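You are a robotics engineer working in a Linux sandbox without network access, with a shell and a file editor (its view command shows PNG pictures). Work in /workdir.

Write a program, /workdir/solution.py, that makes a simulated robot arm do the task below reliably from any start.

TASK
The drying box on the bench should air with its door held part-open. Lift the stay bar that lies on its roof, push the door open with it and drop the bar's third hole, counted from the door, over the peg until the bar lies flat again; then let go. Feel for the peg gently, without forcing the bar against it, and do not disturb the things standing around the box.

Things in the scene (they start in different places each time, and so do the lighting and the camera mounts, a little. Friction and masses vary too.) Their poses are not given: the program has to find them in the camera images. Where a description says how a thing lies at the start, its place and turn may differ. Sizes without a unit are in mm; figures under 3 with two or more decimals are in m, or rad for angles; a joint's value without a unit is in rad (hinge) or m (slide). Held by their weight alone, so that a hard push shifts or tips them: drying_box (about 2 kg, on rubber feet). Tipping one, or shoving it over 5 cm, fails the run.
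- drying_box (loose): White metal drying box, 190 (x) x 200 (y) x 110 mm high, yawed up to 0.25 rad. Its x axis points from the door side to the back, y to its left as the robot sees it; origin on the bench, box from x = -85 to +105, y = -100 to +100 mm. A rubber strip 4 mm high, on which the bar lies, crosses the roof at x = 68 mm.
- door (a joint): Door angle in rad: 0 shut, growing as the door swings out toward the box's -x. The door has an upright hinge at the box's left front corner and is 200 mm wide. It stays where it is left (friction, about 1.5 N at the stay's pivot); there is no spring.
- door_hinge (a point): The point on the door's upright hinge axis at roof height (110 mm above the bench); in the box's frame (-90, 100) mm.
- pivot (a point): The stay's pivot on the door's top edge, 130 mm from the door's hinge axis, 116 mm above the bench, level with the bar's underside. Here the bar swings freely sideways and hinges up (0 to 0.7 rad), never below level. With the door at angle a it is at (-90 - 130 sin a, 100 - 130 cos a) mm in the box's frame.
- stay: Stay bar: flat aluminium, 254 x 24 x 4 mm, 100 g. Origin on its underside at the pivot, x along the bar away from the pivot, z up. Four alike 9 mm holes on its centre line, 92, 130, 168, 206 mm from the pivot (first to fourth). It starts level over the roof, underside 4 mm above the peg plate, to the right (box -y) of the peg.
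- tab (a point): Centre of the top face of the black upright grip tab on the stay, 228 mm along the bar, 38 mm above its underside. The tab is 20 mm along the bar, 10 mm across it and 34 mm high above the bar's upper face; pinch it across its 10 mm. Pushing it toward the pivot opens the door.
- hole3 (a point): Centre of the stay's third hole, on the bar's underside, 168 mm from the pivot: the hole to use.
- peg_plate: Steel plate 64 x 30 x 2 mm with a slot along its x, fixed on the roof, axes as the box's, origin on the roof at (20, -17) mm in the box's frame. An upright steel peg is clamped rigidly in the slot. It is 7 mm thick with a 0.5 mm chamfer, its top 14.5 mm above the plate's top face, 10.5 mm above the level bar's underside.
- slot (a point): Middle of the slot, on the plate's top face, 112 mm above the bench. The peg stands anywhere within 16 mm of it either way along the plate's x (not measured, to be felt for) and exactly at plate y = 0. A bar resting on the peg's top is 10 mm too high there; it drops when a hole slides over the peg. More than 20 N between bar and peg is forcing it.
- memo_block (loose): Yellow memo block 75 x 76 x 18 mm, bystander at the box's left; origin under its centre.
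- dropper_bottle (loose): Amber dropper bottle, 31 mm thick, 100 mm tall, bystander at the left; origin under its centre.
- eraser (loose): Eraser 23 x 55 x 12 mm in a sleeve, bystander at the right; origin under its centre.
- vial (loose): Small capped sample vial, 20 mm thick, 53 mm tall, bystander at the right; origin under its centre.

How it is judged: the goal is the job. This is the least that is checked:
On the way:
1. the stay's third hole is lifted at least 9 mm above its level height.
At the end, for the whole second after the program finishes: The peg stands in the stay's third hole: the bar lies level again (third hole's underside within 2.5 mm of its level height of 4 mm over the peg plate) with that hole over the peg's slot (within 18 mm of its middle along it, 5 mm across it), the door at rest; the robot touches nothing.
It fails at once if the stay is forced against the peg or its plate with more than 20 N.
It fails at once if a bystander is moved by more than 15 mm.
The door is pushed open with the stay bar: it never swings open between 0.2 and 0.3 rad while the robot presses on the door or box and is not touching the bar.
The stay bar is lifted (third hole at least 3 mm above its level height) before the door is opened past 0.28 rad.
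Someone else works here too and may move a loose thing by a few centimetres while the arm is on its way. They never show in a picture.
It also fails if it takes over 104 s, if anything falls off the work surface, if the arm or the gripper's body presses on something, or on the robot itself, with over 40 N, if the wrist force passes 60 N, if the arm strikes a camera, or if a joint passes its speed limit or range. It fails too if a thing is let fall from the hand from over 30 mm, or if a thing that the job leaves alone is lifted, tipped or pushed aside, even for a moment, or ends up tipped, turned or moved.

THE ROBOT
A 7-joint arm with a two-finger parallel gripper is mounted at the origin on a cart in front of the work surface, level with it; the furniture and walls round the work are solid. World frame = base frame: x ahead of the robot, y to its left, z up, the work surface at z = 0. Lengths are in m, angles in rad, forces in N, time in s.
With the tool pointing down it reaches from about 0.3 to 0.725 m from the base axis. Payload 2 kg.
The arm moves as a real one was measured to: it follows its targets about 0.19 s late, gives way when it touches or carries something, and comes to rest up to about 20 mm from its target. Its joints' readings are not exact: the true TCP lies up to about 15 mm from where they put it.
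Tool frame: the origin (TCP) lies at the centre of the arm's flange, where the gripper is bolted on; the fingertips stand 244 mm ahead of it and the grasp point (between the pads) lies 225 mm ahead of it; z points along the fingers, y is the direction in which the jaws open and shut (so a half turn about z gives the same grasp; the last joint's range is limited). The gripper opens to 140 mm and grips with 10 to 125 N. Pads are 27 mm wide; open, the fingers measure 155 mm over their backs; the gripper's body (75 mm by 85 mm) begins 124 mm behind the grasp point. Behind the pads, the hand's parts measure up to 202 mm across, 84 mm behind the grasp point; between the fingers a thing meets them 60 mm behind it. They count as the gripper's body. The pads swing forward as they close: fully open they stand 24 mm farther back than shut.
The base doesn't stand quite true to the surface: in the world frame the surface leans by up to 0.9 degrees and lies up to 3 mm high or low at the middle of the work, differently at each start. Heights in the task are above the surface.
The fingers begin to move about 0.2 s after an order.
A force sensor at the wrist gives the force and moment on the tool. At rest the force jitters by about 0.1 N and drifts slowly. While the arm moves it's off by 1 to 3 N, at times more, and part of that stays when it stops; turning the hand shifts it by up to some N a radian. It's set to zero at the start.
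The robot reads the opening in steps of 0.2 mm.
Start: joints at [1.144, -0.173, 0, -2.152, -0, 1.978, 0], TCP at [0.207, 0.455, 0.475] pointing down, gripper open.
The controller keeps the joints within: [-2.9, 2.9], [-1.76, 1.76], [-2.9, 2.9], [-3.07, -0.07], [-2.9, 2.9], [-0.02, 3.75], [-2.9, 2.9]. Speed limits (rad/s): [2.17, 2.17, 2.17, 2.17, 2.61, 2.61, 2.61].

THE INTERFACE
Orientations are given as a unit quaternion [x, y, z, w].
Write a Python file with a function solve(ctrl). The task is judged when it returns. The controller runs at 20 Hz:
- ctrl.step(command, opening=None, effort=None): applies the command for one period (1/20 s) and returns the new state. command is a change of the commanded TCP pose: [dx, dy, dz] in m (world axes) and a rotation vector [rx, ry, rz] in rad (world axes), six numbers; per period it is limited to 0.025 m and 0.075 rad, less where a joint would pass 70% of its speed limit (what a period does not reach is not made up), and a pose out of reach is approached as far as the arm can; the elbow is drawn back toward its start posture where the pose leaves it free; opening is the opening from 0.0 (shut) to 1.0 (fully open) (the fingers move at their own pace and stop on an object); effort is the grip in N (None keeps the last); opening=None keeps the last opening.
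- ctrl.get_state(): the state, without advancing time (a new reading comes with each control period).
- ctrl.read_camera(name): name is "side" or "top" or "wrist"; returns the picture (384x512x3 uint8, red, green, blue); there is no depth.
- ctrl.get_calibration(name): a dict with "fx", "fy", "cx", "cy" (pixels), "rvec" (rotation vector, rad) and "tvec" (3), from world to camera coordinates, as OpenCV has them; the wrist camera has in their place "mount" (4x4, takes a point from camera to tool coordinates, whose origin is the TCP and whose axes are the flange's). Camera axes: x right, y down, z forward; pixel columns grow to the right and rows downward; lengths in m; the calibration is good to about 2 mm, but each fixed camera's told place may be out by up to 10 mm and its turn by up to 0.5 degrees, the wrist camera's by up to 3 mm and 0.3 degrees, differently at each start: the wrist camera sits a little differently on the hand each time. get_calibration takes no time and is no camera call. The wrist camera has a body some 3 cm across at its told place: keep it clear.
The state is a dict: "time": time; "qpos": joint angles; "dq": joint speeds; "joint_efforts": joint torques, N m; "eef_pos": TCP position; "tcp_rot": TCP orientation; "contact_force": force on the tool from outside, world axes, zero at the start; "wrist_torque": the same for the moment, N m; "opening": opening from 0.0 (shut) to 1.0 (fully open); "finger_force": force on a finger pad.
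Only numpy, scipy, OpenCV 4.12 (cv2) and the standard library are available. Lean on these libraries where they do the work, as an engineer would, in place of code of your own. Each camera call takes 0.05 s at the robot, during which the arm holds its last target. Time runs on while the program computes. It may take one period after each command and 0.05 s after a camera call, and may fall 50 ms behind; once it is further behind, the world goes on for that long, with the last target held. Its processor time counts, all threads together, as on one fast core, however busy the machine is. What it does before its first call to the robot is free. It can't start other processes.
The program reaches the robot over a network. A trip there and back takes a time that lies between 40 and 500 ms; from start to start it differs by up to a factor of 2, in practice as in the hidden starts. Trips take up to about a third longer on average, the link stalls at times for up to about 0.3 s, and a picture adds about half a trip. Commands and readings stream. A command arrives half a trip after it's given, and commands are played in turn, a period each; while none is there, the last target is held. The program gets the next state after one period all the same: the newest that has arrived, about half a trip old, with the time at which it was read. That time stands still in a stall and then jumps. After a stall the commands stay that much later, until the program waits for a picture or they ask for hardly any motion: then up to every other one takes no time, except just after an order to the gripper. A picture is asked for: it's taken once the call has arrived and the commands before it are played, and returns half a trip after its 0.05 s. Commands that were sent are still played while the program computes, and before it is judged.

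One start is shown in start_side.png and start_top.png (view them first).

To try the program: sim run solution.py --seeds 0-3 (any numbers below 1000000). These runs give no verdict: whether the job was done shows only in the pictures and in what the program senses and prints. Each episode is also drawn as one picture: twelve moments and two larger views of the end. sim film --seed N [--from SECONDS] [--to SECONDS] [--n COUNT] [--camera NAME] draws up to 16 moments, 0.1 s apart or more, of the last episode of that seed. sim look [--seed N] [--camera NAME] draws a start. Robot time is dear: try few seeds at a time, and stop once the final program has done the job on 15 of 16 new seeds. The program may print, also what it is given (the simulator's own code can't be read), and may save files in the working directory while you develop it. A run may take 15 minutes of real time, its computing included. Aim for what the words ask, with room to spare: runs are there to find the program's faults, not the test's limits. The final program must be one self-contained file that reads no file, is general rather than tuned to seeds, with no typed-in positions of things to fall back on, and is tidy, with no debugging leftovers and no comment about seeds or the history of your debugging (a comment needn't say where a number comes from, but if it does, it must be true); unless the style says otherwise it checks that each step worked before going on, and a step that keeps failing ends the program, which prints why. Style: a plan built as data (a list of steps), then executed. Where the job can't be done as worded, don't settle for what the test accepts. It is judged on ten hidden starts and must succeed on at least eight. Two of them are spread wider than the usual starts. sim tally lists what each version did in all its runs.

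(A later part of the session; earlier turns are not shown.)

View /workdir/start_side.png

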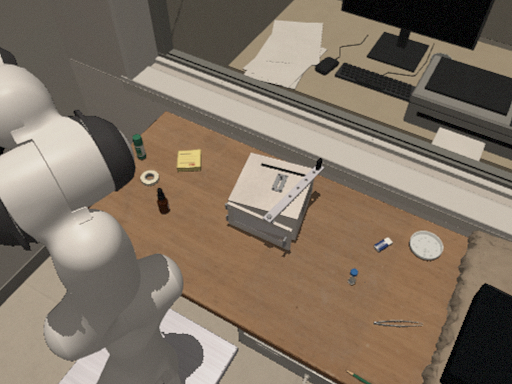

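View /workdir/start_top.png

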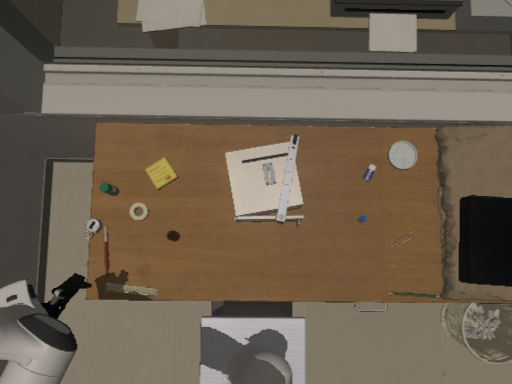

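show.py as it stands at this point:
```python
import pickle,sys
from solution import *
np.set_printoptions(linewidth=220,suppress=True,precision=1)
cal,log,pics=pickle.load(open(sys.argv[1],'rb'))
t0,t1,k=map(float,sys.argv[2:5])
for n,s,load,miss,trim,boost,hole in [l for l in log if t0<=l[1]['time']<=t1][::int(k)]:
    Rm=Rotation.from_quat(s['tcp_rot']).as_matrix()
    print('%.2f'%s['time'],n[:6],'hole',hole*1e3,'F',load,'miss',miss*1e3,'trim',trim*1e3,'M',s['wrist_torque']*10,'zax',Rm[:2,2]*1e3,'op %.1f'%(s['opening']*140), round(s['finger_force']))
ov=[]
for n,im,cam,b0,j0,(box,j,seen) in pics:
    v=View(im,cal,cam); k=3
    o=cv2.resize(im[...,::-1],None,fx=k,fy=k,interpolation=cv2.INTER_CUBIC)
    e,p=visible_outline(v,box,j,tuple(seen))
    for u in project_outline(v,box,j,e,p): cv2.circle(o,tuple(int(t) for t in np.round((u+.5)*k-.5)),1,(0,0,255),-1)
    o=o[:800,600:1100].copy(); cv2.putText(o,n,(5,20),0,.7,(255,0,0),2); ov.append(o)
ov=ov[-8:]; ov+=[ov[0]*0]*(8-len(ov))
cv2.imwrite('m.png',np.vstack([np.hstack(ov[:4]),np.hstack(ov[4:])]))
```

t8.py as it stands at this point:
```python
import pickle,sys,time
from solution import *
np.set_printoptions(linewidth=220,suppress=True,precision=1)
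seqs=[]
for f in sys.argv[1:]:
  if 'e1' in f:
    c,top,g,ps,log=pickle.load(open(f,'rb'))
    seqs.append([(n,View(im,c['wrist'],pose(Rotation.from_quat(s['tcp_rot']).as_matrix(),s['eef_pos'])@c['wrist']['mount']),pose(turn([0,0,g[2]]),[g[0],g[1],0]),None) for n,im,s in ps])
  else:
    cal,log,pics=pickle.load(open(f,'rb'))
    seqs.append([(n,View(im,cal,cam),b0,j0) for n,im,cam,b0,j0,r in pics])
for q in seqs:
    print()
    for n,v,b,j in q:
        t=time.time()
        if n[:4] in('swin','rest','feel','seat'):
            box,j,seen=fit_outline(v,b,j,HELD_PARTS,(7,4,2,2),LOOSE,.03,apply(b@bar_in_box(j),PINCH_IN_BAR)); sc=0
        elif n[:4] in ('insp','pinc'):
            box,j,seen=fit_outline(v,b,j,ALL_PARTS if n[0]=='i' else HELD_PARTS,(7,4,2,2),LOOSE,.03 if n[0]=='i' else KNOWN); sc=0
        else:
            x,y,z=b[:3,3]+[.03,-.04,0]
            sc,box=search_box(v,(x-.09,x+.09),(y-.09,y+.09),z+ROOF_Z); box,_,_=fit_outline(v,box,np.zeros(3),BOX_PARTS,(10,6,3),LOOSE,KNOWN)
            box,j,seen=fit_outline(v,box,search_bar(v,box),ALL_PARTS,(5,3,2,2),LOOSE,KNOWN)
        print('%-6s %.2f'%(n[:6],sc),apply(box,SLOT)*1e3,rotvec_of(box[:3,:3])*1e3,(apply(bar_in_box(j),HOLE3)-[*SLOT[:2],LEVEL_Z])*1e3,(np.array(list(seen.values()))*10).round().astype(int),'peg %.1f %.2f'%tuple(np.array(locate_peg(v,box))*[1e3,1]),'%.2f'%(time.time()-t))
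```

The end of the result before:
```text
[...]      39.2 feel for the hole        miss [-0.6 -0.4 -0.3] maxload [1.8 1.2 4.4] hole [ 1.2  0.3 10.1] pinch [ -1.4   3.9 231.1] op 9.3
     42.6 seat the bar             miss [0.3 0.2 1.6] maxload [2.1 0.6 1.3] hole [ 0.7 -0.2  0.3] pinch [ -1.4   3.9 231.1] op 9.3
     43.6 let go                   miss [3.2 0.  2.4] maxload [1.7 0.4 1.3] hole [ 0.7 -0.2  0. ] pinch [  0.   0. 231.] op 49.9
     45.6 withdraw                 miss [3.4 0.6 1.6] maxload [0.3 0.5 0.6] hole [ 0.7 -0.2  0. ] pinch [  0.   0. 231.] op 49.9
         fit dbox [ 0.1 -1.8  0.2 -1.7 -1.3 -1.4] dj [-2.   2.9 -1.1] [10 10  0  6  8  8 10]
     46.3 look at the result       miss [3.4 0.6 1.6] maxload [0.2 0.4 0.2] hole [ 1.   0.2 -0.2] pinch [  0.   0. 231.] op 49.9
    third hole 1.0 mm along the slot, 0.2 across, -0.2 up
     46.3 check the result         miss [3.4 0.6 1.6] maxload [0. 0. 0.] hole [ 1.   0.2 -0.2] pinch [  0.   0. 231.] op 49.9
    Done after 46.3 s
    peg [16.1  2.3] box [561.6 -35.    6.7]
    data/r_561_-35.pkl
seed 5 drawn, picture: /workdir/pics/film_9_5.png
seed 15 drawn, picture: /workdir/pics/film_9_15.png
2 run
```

```bash
cd /workdir; python3 show.py data/r_594_-92.pkl 29 42 6; cp m.png m2.png; python3 show.py data/r_561_-35.pkl 28 44 6; python3 t8.py data/r_561_-35.pkl
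```

View /workdir/m.png

View /workdir/m2.png

```text
29.00 rest t hole [-6.5 -0.6 21. ] F [ 0.   0.2 -0.1] miss [-0.2  0.9 -1.7] trim [-0.4 -1.7  3.8] M [ 2.5  3.  -0.4] zax [145.5 -34.5] op 9.3 15
29.31 rest t hole [-6.6 -1.5 21.3] F [ 0.4  0.6 -0.8] miss [-0.9  1.6 -6.2] trim [-0.4 -1.7  3.8] M [ 3.8  0.3 -1.3] zax [140.  -34.4] op 9.3 15
29.62 rest t hole [-6.2 -1.8 17.9] F [ 0.7  0.6 -0.5] miss [-2.7  2.  -4.4] trim [-0.4 -1.7  3.8] M [ 3.7 -0.2 -1.2] zax [124.2 -32.4] op 9.3 15
29.91 rest t hole [-6.1 -2.3 15.5] F [ 0.8  0.4 -0. ] miss [-3.3  2.7 -1.4] trim [-0.4 -1.7  3.8] M [ 2.8 -0.9 -0.9] zax [110.4 -31. ] op 9.3 15
30.18 rest t hole [-6.  -2.6 14.4] F [ 1.2  0.4 -0.1] miss [-3.5  3.1  0. ] trim [-0.4 -1.7  3.8] M [ 2.7 -1.  -0.9] zax [104.7 -30.3] op 9.3 15
30.52 rest t hole [-6.  -2.5 14.4] F [ 1.3  0.3 -0.1] miss [-3.5  3.1  0.1] trim [-0.8 -1.4  3.8] M [ 1.5 -1.2 -0.6] zax [104.8 -29.1] op 9.3 15
30.80 rest t hole [-6.  -2.5 14.4] F [1.3 0.3 0.1] miss [-3.5  3.1  0.1] trim [-2.  -0.4  3.8] M [ 1.7 -1.2 -0.6] zax [104.7 -29.4] op 9.3 15
31.06 rest t hole [-6.  -2.3 14.4] F [ 1.4  0.1 -0.1] miss [-3.6  2.8  0.1] trim [-3.2  0.6  3.9] M [ 1.3 -1.1 -0.5] zax [104.6 -29.9] op 9.3 15
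31.42 rest t hole [-6.  -1.9 14.4] F [ 1.6 -0.  -0. ] miss [-3.6  2.2  0. ] trim [-4.4  1.4  3.9] M [ 0.5 -2.3 -0. ] zax [104.6 -30.3] op 9.3 15
31.72 rest t hole [-6.9 -1.3 14.6] F [ 1.7 -0.2 -0.2] miss [-2.8  1.5 -0.2] trim [-5.5  2.1  3.9] M [ 0.7 -3.2 -0.2] zax [104.1 -30.3] op 9.3 15
31.99 rest t hole [-8.3 -0.6 14.5] F [ 1.8 -0.2 -0.5] miss [-1.5  0.6 -0.1] trim [-6.2  2.5  3.8] M [ 0.6 -3.6 -0.3] zax [103.  -29.3] op 9.3 15
32.31 rest t hole [-9.6 -0.1 14.5] F [ 1.9 -0.2 -0.5] miss [-0.   0.  -1.6] trim [-6.3  2.5  3.8] M [ 0.5 -3.7 -0.4] zax [102.8 -27.8] op 9.3 15
32.62 rest t hole [-10.9   0.2  13.4] F [2.  0.1 0.1] miss [ 1.2 -0.2 -1.1] trim [-6.3  2.6  3.8] M [ 1.9 -3.2 -1.1] zax [100.2 -27.5] op 9.3 15
32.91 rest t hole [-11.8   0.6  11.8] F [2.3 0.2 0.5] miss [ 2.1 -0.6 -1.4] trim [-6.3  2.5  3.8] M [ 2.5 -2.6 -1.4] zax [ 96.9 -27.2] op 9.3 15
33.19 rest t hole [-11.9   0.6  11.3] F [1.7 0.3 1.7] miss [ 2.1 -0.6 -1.5] trim [-6.3  2.4  3.8] M [ 2.8 -0.9 -1.5] zax [ 92.7 -26.9] op 9.3 16
33.51 rest t hole [-11.9   0.5  11.1] F [1.  0.7 2.5] miss [ 2.1 -0.5 -1.6] trim [-6.4  2.3  3.8] M [ 3.4 -0.3 -1.7] zax [ 85.4 -25.9] op 9.3 16
33.82 rest t hole [-11.8   0.4  11.1] F [0.7 0.7 2.7] miss [ 2.1 -0.5 -1.6] trim [-6.4  2.2  3.8] M [ 3.5 -0.4 -1.7] zax [ 83.5 -25.6] op 9.3 16
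34.09 rest t hole [-11.8   0.4  11.1] F [0.7 0.9 3. ] miss [ 2.1 -0.5 -1.6] trim [-6.4  2.1  3.8] M [ 3.7 -0.2 -1.6] zax [ 82.8 -25.3] op 9.3 16
34.79 rest t hole [-11.8   0.4  11. ] F [0.6 0.9 2.8] miss [ 2.2 -0.5 -1.6] trim [-6.4  2.1  3.8] M [ 3.6 -0.3 -1.5] zax [ 82.6 -25. ] op 9.3 16
35.12 feel f hole [-11.4   0.6  11.1] F [0.6 1.  2.8] miss [-1.1 -1.  -1.6] trim [-6.4  1.8  3.8] M [ 3.6 -0.2 -1.5] zax [ 82.6 -25. ] op 9.3 16
35.42 feel f hole [-11.5   0.4  11.1] F [0.5 1.2 2.7] miss [-1.9 -0.8 -1.6] trim [-6.5  1.4  3.8] M [ 4.2 -0.9 -0.6] zax [ 83.  -22.3] op 9.3 16
35.68 feel f hole [-11.6  -0.1  11. ] F [1.3 1.  3. ] miss [-1.8 -0.1 -1.6] trim [-6.5  1.1  3.8] M [ 3.  -3.7 -0.3] zax [ 82.8 -22.7] op 9.3 16
36.02 feel f hole [-11.7  -0.4  11.1] F [1.9 1.  3.1] miss [-1.7  0.4 -1.6] trim [-6.5  1.1  3.8] M [ 2.7 -5.5 -0.5] zax [ 84.7 -23.4] op 9.3 16
36.29 feel f hole [-11.9  -0.5  11.1] F [2.6 0.9 2.9] miss [-1.7  0.4 -1.6] trim [-6.5  1.2  3.8] M [ 2.4 -7.1 -0.8] zax [ 85.6 -23.6] op 9.3 16
36.62 feel f hole [-11.9  -0.5  11.1] F [2.8 1.  3. ] miss [-1.7  0.5 -1.6] trim [-6.5  1.2  3.8] M [ 2.4 -7.2 -0.9] zax [ 85.6 -23.6] op 9.3 16
36.90 feel f hole [-11.9  -0.5  11.1] F [2.8 0.8 3. ] miss [-1.7  0.5 -1.6] trim [-6.5  1.3  3.8] M [ 2.3 -7.4 -0.9] zax [ 85.6 -23.6] op 9.3 16
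37.19 feel f hole [-12.   -0.5  11. ] F [3.  0.8 3.2] miss [-1.7  0.5 -1.6] trim [-6.5  1.4  3.8] M [ 1.9 -8.1 -1. ] zax [ 85.4 -23.6] op 9.3 16
37.48 feel f hole [-12.1  -0.6  10.9] F [3.1 0.7 3.3] miss [-1.7  0.5 -1.6] trim [-6.5  1.5  3.8] M [ 1.8 -8.5 -1. ] zax [ 85.2 -23.6] op 9.3 16
37.81 feel f hole [-12.2  -0.6  10.9] F [3.2 0.7 3.5] miss [-1.7  0.5 -1.6] trim [-6.4  1.6  3.8] M [ 1.6 -8.7 -1.1] zax [ 85.  -23.6] op 9.3 16
38.08 seat t hole [-16.3   0.2   8.1] F [4.1 0.6 1.4] miss [ 2.  -0.1 -0.5] trim [-6.4  1.7  3.8] M [  1.2 -13.5  -2.5] zax [ 77.6 -22.4] op 9.3 16
38.40 seat t hole [-16.4   0.2   8. ] F [4.8 0.2 1.1] miss [ 2.2 -0.2 -1.6] trim [-6.4  1.7  3.8] M [  0.9 -11.8  -1.9] zax [ 77.5 -22.4] op 9.3 16
38.72 seat t hole [-15.9   0.2   7.5] F [3.  0.  1.2] miss [ 1.6 -0.1 -1.1] trim [-6.4  1.7  3.8] M [ 0.9 -3.5 -1.4] zax [ 75.4 -22.3] op 9.3 16
39.02 seat t hole [-15.7   0.2   4.7] F [2.1 0.1 0.8] miss [ 1.5 -0.2 -1. ] trim [-6.4  1.7  3.8] M [ 1.4 -2.2 -1.2] zax [ 66.3 -20.8] op 9.3 15
39.32 seat t hole [-15.8   0.3   4.1] F [2.1 0.1 0.9] miss [ 1.5 -0.2 -1.2] trim [-6.4  1.7  3.8] M [ 1.1 -3.8 -1.3] zax [ 60.8 -20. ] op 9.3 15
39.60 seat t hole [-15.7   0.2   1.9] F [2.  0.3 0.5] miss [ 1.5 -0.2 -1.3] trim [-6.4  1.7  3.8] M [ 1.3 -3.  -1.3] zax [ 47.5 -17.6] op 9.3 15
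39.91 seat t hole [-15.7   0.2   1.4] F [ 1.7  0.2 -0. ] miss [ 1.5 -0.2 -1. ] trim [-6.4  1.7  3.8] M [ 1.  -4.6 -1.4] zax [ 39.1 -16.2] op 9.3 15
40.21 seat t hole [-15.7   0.2   0.2] F [ 1.5  0.2 -0.6] miss [ 1.2 -0.2  0.7] trim [-6.4  1.7  3.8] M [ 1.  -4.1 -1.5] zax [ 29.5 -14.5] op 9.3 15
40.48 seat t hole [-15.7   0.2   0.2] F [ 1.3  0.2 -0.5] miss [ 1.3 -0.2  0.7] trim [-6.4  1.7  3.8] M [ 1.  -4.3 -1.4] zax [ 28.4 -14.3] op 9.3 15
40.82 seat t hole [-15.7   0.2   0.2] F [ 1.3  0.2 -0.6] miss [ 1.3 -0.2  0.7] trim [-6.4  1.7  3.8] M [ 1.  -4.3 -1.4] zax [ 28.4 -14.3] op 9.3 15
41.08 let go hole [0. 0. 0.] F [ 1.2  0.3 -0.5] miss [ 1.3 -0.2  0.7] trim [-6.4  1.7  3.8] M [ 1.  -4.3 -1.4] zax [ 28.4 -14.3] op 9.3 15
41.41 let go hole [0. 0. 0.] F [ 1.   0.3 -0.1] miss [ 2.1 -0.2  0.8] trim [-6.4  1.7  3.8] M [ 0.5  0.7 -0.4] zax [ 25.9 -13.9] op 21.2 0
41.72 let go hole [0. 0. 0.] F [ 0.4  0.2 -0.3] miss [ 4.1 -0.1  1.3] trim [-6.4  1.7  3.8] M [-0.2  0.5 -0.4] zax [ 19.9 -13.2] op 49.9 0
41.98 withdr hole [0. 0. 0.] F [-0.1 -0.1  0.1] miss [ 4.2 -0.1  4.4] trim [-6.4  1.7  3.8] M [-0.1  0.4 -0.4] zax [ 19.8 -13.2] op 49.9 0
28.03 rest t hole [21.2 -1.2 21.4] F [-0.1  0.1  0. ] miss [-0.3  0.4 -3.7] trim [-2.7  0.9  3.1] M [ 3.5  1.1 -0.3] zax [150.7 -45.1] op 9.3 13
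28.29 rest t hole [21.3 -2.3 21.2] F [-0.6  0.3 -0.4] miss [-0.8  2.6 -7.3] trim [-2.7  0.9  3.1] M [ 4.1  1.5 -0.8] zax [148.2 -44.8] op 9.3 14
28.61 rest t hole [21.5 -1.8 18.9] F [-0.3  0.  -0.2] miss [-1.9  2.6 -6. ] trim [-2.7  0.9  3.1] M [ 3.2 -0.6 -0.5] zax [134.2 -44.1] op 9.3 13
28.87 rest t hole [20.9 -1.1 16.4] F [-0.2 -0.1 -0.1] miss [-2.1  1.7 -2.7] trim [-2.7  0.9  3.1] M [ 2.1 -0.1  0. ] zax [120.4 -41.5] op 9.3 13
29.21 rest t hole [20.  -0.6 14.7] F [-0.4 -0.9 -0.4] miss [-1.8  1.1 -0.4] trim [-2.7  0.9  3.1] M [0.5 0.7 0.7] zax [110.9 -37.4] op 9.3 13
29.49 rest t hole [19.9 -0.8 14.7] F [-0.6 -0.8 -0.3] miss [-1.6  1.3 -0.4] trim [-3.   1.2  3. ] M [1.  0.8 0.6] zax [110.2 -37.4] op 9.3 13
29.83 rest t hole [19.9 -0.9 14.7] F [-0.6 -0.7 -0.3] miss [-1.6  1.4 -0.3] trim [-3.6  1.6  2.9] M [1.5 0.9 0.5] zax [110.1 -38.1] op 9.3 13
30.12 rest t hole [19.9 -0.8 14.7] F [-0.6 -0.7 -0.2] miss [-1.6  1.3 -0.3] trim [-4.1  2.1  2.8] M [1.1 0.5 0.5] zax [110.1 -38.5] op 9.3 13
30.39 rest t hole [19.8 -0.6 14.7] F [-0.4 -0.8 -0.1] miss [-1.6  1.1 -0.3] trim [-4.6  2.4  2.6] M [1.  0.4 0.6] zax [109.9 -38.7] op 9.3 13
30.70 rest t hole [19.3 -0.4 14.4] F [-0.5 -0.8 -0.1] miss [-1.   0.6 -1.6] trim [-5.   2.7  2.6] M [1.1 0.6 0.6] zax [109.1 -38.9] op 9.3 13
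31.02 rest t hole [18.8 -0.2 14.1] F [-0.4 -0.7 -0. ] miss [-0.5  0.3 -1.6] trim [-5.   2.8  2.6] M [1.2 0.3 0.5] zax [108.4 -39. ] op 9.3 13
31.30 rest t hole [17.8 -0.3 13. ] F [-0.2 -0.2  0.3] miss [ 0.4  0.4 -1.1] trim [-5.   2.9  2.6] M [ 1.8 -0.9 -0. ] zax [105.7 -38.9] op 9.3 13
31.61 rest t hole [17.8 -0.3 12.8] F [-0.7 -0.1  2.4] miss [ 0.5  0.3 -1.6] trim [-4.9  3.   2.6] M [ 2.2  1.4 -0.1] zax [105.3 -38.8] op 9.3 13
31.93 rest t hole [17.8 -0.3 12.7] F [-1.  -0.3  3.2] miss [ 0.6  0.3 -1.6] trim [-4.9  3.2  2.6] M [0.6 2.  0.3] zax [100.9 -36.2] op 9.3 13
32.17 rest t hole [17.8 -0.4 12.7] F [-1.3 -0.4  3.4] miss [ 0.6  0.4 -1.6] trim [-4.8  3.4  2.6] M [0.1 2.1 0.4] zax [ 98.7 -35.3] op 9.3 13
32.52 rest t hole [17.8 -0.3 12.7] F [-1.4 -0.4  3.4] miss [ 0.5  0.3 -1.6] trim [-4.8  3.5  2.6] M [-0.1  2.2  0.4] zax [ 98.2 -35.7] op 9.3 13
32.80 rest t hole [17.8 -0.3 12.7] F [-1.5 -0.5  3.5] miss [ 0.5  0.3 -1.6] trim [-4.8  3.6  2.6] M [-0.1  2.1  0.3] zax [ 98.  -36.1] op 9.3 13
33.60 feel f hole [17.9 -0.1 12.8] F [-1.5 -0.5  3.5] miss [-0.1  0.2 -1.6] trim [-4.8  3.7  2.6] M [-0.2  2.2  0.4] zax [ 97.9 -36.3] op 9.3 13
33.87 feel f hole [17.9 -0.1 12.8] F [-1.5 -0.4  3.4] miss [-1.3  0.3 -1.6] trim [-4.8  3.7  2.6] M [-0.1  2.2  0.3] zax [ 97.9 -36.3] op 9.3 13
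34.15 feel f hole [17.9 -0.2 12.7] F [-1.5 -0.7  3.4] miss [-1.7  0.4 -1.7] trim [-4.8  3.7  2.6] M [-0.8  2.2  0.7] zax [ 97.9 -34.9] op 9.3 13
34.50 feel f hole [17.8 -0.2 12.7] F [-1.5 -0.8  3.9] miss [-1.6  0.4 -1.6] trim [-4.8  3.7  2.6] M [-1.4  0.7  0.9] zax [ 97.9 -34. ] op 9.3 13
34.77 feel f hole [17.7 -0.2 12.7] F [-0.9 -0.9  3.8] miss [-1.7  0.4 -1.7] trim [-4.8  3.7  2.6] M [-1.6 -0.9  0.9] zax [ 97.9 -34. ] op 9.3 13
35.10 feel f hole [17.7 -0.2 12.7] F [-0.2 -0.9  3.7] miss [-1.7  0.4 -1.7] trim [-4.8  3.7  2.6] M [-1.9 -2.5  0.9] zax [ 99.6 -34.1] op 9.3 13
35.38 feel f hole [17.7 -0.2 12.7] F [ 0.1 -1.   3.5] miss [-1.7  0.4 -1.7] trim [-4.8  3.7  2.6] M [-2.2 -3.5  1. ] zax [101.  -34.2] op 9.3 13
35.68 feel f hole [17.1 -0.1 12.7] F [ 0.4 -0.9  3.7] miss [-1.7  0.3 -1.6] trim [-4.8  3.7  2.6] M [-2.1 -3.7  0.8] zax [100.9 -34.2] op 9.3 13
35.98 feel f hole [17.1 -0.1 12.7] F [ 0.4 -1.1  4. ] miss [-1.7  0.3 -1.6] trim [-4.8  3.6  2.6] M [-2.3 -3.7  0.8] zax [100.9 -34.2] op 9.3 13
36.20 feel f hole [17.1 -0.1 12.7] F [ 0.4 -1.   3.9] miss [-1.7  0.3 -1.6] trim [-4.8  3.6  2.6] M [-2.2 -3.6  0.8] zax [100.9 -34.2] op 9.3 13
36.57 feel f hole [17.1 -0.1 12.7] F [ 0.5 -1.2  4. ] miss [-1.7  0.3 -1.7] trim [-4.8  3.5  2.6] M [-2.5 -4.1  0.8] zax [100.9 -34.2] op 9.3 13
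36.86 feel f hole [17.1 -0.  12.6] F [ 0.6 -1.2  4.3] miss [-1.7  0.2 -1.6] trim [-4.8  3.5  2.6] M [-2.6 -4.4  0.8] zax [100.8 -34.2] op 9.3 13
37.20 feel f hole [16.1  0.2 12.6] F [ 0.6 -0.9  4.4] miss [-1.6 -0.1 -1.6] trim [-4.8  3.4  2.6] M [-1.7 -4.5  0.6] zax [100.  -34.1] op 9.3 13
37.50 feel f hole [14.7  0.5 12.5] F [ 0.8 -0.8  4.1] miss [-1.7 -0.5 -1.6] trim [-4.9  3.2  2.6] M [-1.  -4.7  0.3] zax [ 98.9 -34. ] op 9.3 13
37.79 feel f hole [13.2  0.7 12.4] F [ 1.1 -0.7  4. ] miss [-1.6 -0.8 -1.6] trim [-5.   2.8  2.6] M [ 0.4 -5.8 -0.3] zax [ 97.7 -33.8] op 9.3 13
38.07 feel f hole [10.7  0.7 12.2] F [ 1.5 -0.4  3.4] miss [-1.8 -0.7 -1.6] trim [-5.1  2.5  2.6] M [ 2.  -6.8 -1.3] zax [ 95.5 -33.7] op 9.3 14
38.36 feel f hole [ 7.7  0.9 12.1] F [ 1.8 -0.2  2.9] miss [-1.6 -1.1 -1.6] trim [-5.2  2.   2.6] M [ 2.3 -8.1 -1.9] zax [ 93.2 -32.3] op 9.3 14
38.67 feel f hole [ 6.3  0.9 12. ] F [ 1.2 -0.   2.9] miss [-1.9 -1.1 -1.6] trim [-5.3  1.5  2.6] M [ 1.9 -6.5 -1. ] zax [ 96.7 -32.4] op 9.3 13
39.00 feel f hole [ 4.2  0.4 11.8] F [1.  0.  2.6] miss [-1.5 -0.5 -1.5] trim [-5.4  1.1  2.6] M [ 1.7 -4.5 -0.7] zax [ 99.3 -33.1] op 9.3 13
39.28 seat t hole [ 0.5 -0.   9.1] F [ 2.  -0.1  0.6] miss [ 1.  -0.1 -1.6] trim [-5.4  1.   2.6] M [ 1.9 -8.2 -1.4] zax [ 94.1 -32.9] op 9.3 14
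39.58 seat t hole [ 0.5 -0.1  9.1] F [ 2.1 -0.   0.4] miss [ 1.   0.  -1.6] trim [-5.4  1.   2.6] M [ 1.8 -7.6 -1. ] zax [ 94.1 -33. ] op 9.3 13
39.89 seat t hole [ 0.7 -0.7  7.4] F [0.7 0.2 0.6] miss [ 0.9  0.8 -0.7] trim [-5.4  1.   2.6] M [ 3.4 -2.5 -0.9] zax [ 87.2 -32.8] op 9.3 13
40.19 seat t hole [ 0.8 -0.5  3.7] F [ 0.3 -0.1 -0.2] miss [ 0.8  0.6 -1.4] trim [-5.4  1.   2.6] M [ 2.4 -1.6 -0.9] zax [ 77.3 -31.1] op 9.3 13
40.48 seat t hole [ 0.7 -0.3  3.8] F [ 0.1 -0.4 -0.5] miss [ 0.8  0.3 -1.5] trim [-5.4  1.   2.6] M [ 1.2 -3.  -0.5] zax [ 74.  -29.5] op 9.3 13
40.79 seat t hole [ 0.7 -0.2  1.4] F [ 0.1 -0.6 -1.1] miss [0.6 0.3 0.1] trim [-5.4  1.   2.6] M [-0.5 -3.6  0.2] zax [ 52.7 -23.1] op 9.3 13
41.10 seat t hole [ 0.7 -0.2  0.4] F [-0.1 -0.6 -1. ] miss [0.4 0.2 1.5] trim [-5.4  1.   2.6] M [-0.7 -3.4  0.1] zax [ 45.1 -20.8] op 9.3 13
41.40 seat t hole [ 0.8 -0.2  0.4] F [-0.3 -0.4 -1.2] miss [0.3 0.2 1.6] trim [-5.4  1.   2.6] M [-0.2 -3.   0.1] zax [ 40.6 -20.4] op 9.3 13
41.68 seat t hole [ 0.7 -0.2  0.3] F [-0.5 -0.4 -1.1] miss [0.3 0.2 1.6] trim [-5.4  1.   2.6] M [-0.2 -3.2  0.1] zax [ 40.1 -20.4] op 9.3 13
42.00 seat t hole [ 0.8 -0.2  0.3] F [-0.5 -0.4 -1.2] miss [0.3 0.3 1.6] trim [-5.4  1.   2.6] M [-0.2 -3.2  0.1] zax [ 40.1 -20.4] op 9.3 13
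42.26 seat t hole [ 0.7 -0.2  0.3] F [-0.5 -0.4 -1.2] miss [0.3 0.2 1.6] trim [-5.4  1.   2.6] M [-0.2 -3.2  0.1] zax [ 40.1 -20.4] op 9.3 13
42.58 seat t hole [ 0.7 -0.2  0.3] F [-0.5 -0.3 -1.2] miss [0.3 0.2 1.6] trim [-5.4  1.   2.6] M [-0.2 -3.2  0.1] zax [ 40.1 -20.4] op 9.3 13
42.88 let go hole [0. 0. 0.] F [-0.5 -0.3 -1.3] miss [0.3 0.2 1.6] trim [-5.4  1.   2.6] M [-0.3 -3.2  0.1] zax [ 40.1 -20.4] op 9.3 13
43.14 let go hole [0. 0. 0.] F [-0.6 -0.3 -1.2] miss [0.3 0.2 1.6] trim [-5.4  1.   2.6] M [-0.2 -3.2  0.1] zax [ 40.1 -20.4] op 9.3 13
43.50 let go hole [0. 0. 0.] F [-1.7 -0.1 -0.7] miss [3.2 0.  2.4] trim [-5.4  1.   2.6] M [ 0.7  1.4 -0.3] zax [ 31.5 -19.7] op 49.9 0
43.80 withdr hole [0. 0. 0.] F [-0.1 -0.   0.2] miss [3.2 0.  5.5] trim [-5.4  1.   2.6] M [ 0.8  1.4 -0.3] zax [ 31.3 -19.7] op 49.9 0

survey 0.80 [575.3 -55.2 120.2] [  -4.6  -14.2 -249.4] [ 44.4 -61.5   0. ] [10 10 10  8  7  6 10] peg 16.1 0.93 0.22
hover  0.73 [573.5 -55.8 117.9] [ -10.7   -6.2 -248. ] [ 44.5 -61.4   0. ] [10 10 10  9  8  9 10] peg 2.3 0.99 0.22
stradd 0.68 [573.4 -54.3 118.3] [  -8.    -3.9 -246.1] [ 44.4 -61.4   0. ] [10 10 10  6  8  9 10] peg 0.0 0.00 0.21
pinch  0.00 [573.3 -54.3 117.7] [ -15.4  -14.8 -246.5] [ 43.9 -63.2   0. ] [10 10 10  6  7  9] peg 0.0 0.00 0.04
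swing  0.00 [574.6 -53.  119.4] [ -11.2  -17.2 -247.6] [21.2 -1.2 21.4] [10 10  0  3  8 10] peg -17.0 0.85 0.04
rest t 0.00 [574.5 -53.2 119. ] [  -8.5  -19.7 -247.1] [17.9 -0.1 12.8] [10 10  0  7  8  9] peg 16.9 0.53 0.04
look a 0.81 [574.8 -55.2 118.9] [  -3.9  -15.2 -247.7] [0.8 0.4 0. ] [10 10  0  5  8  8 10] peg 1.6 0.82 0.20
```

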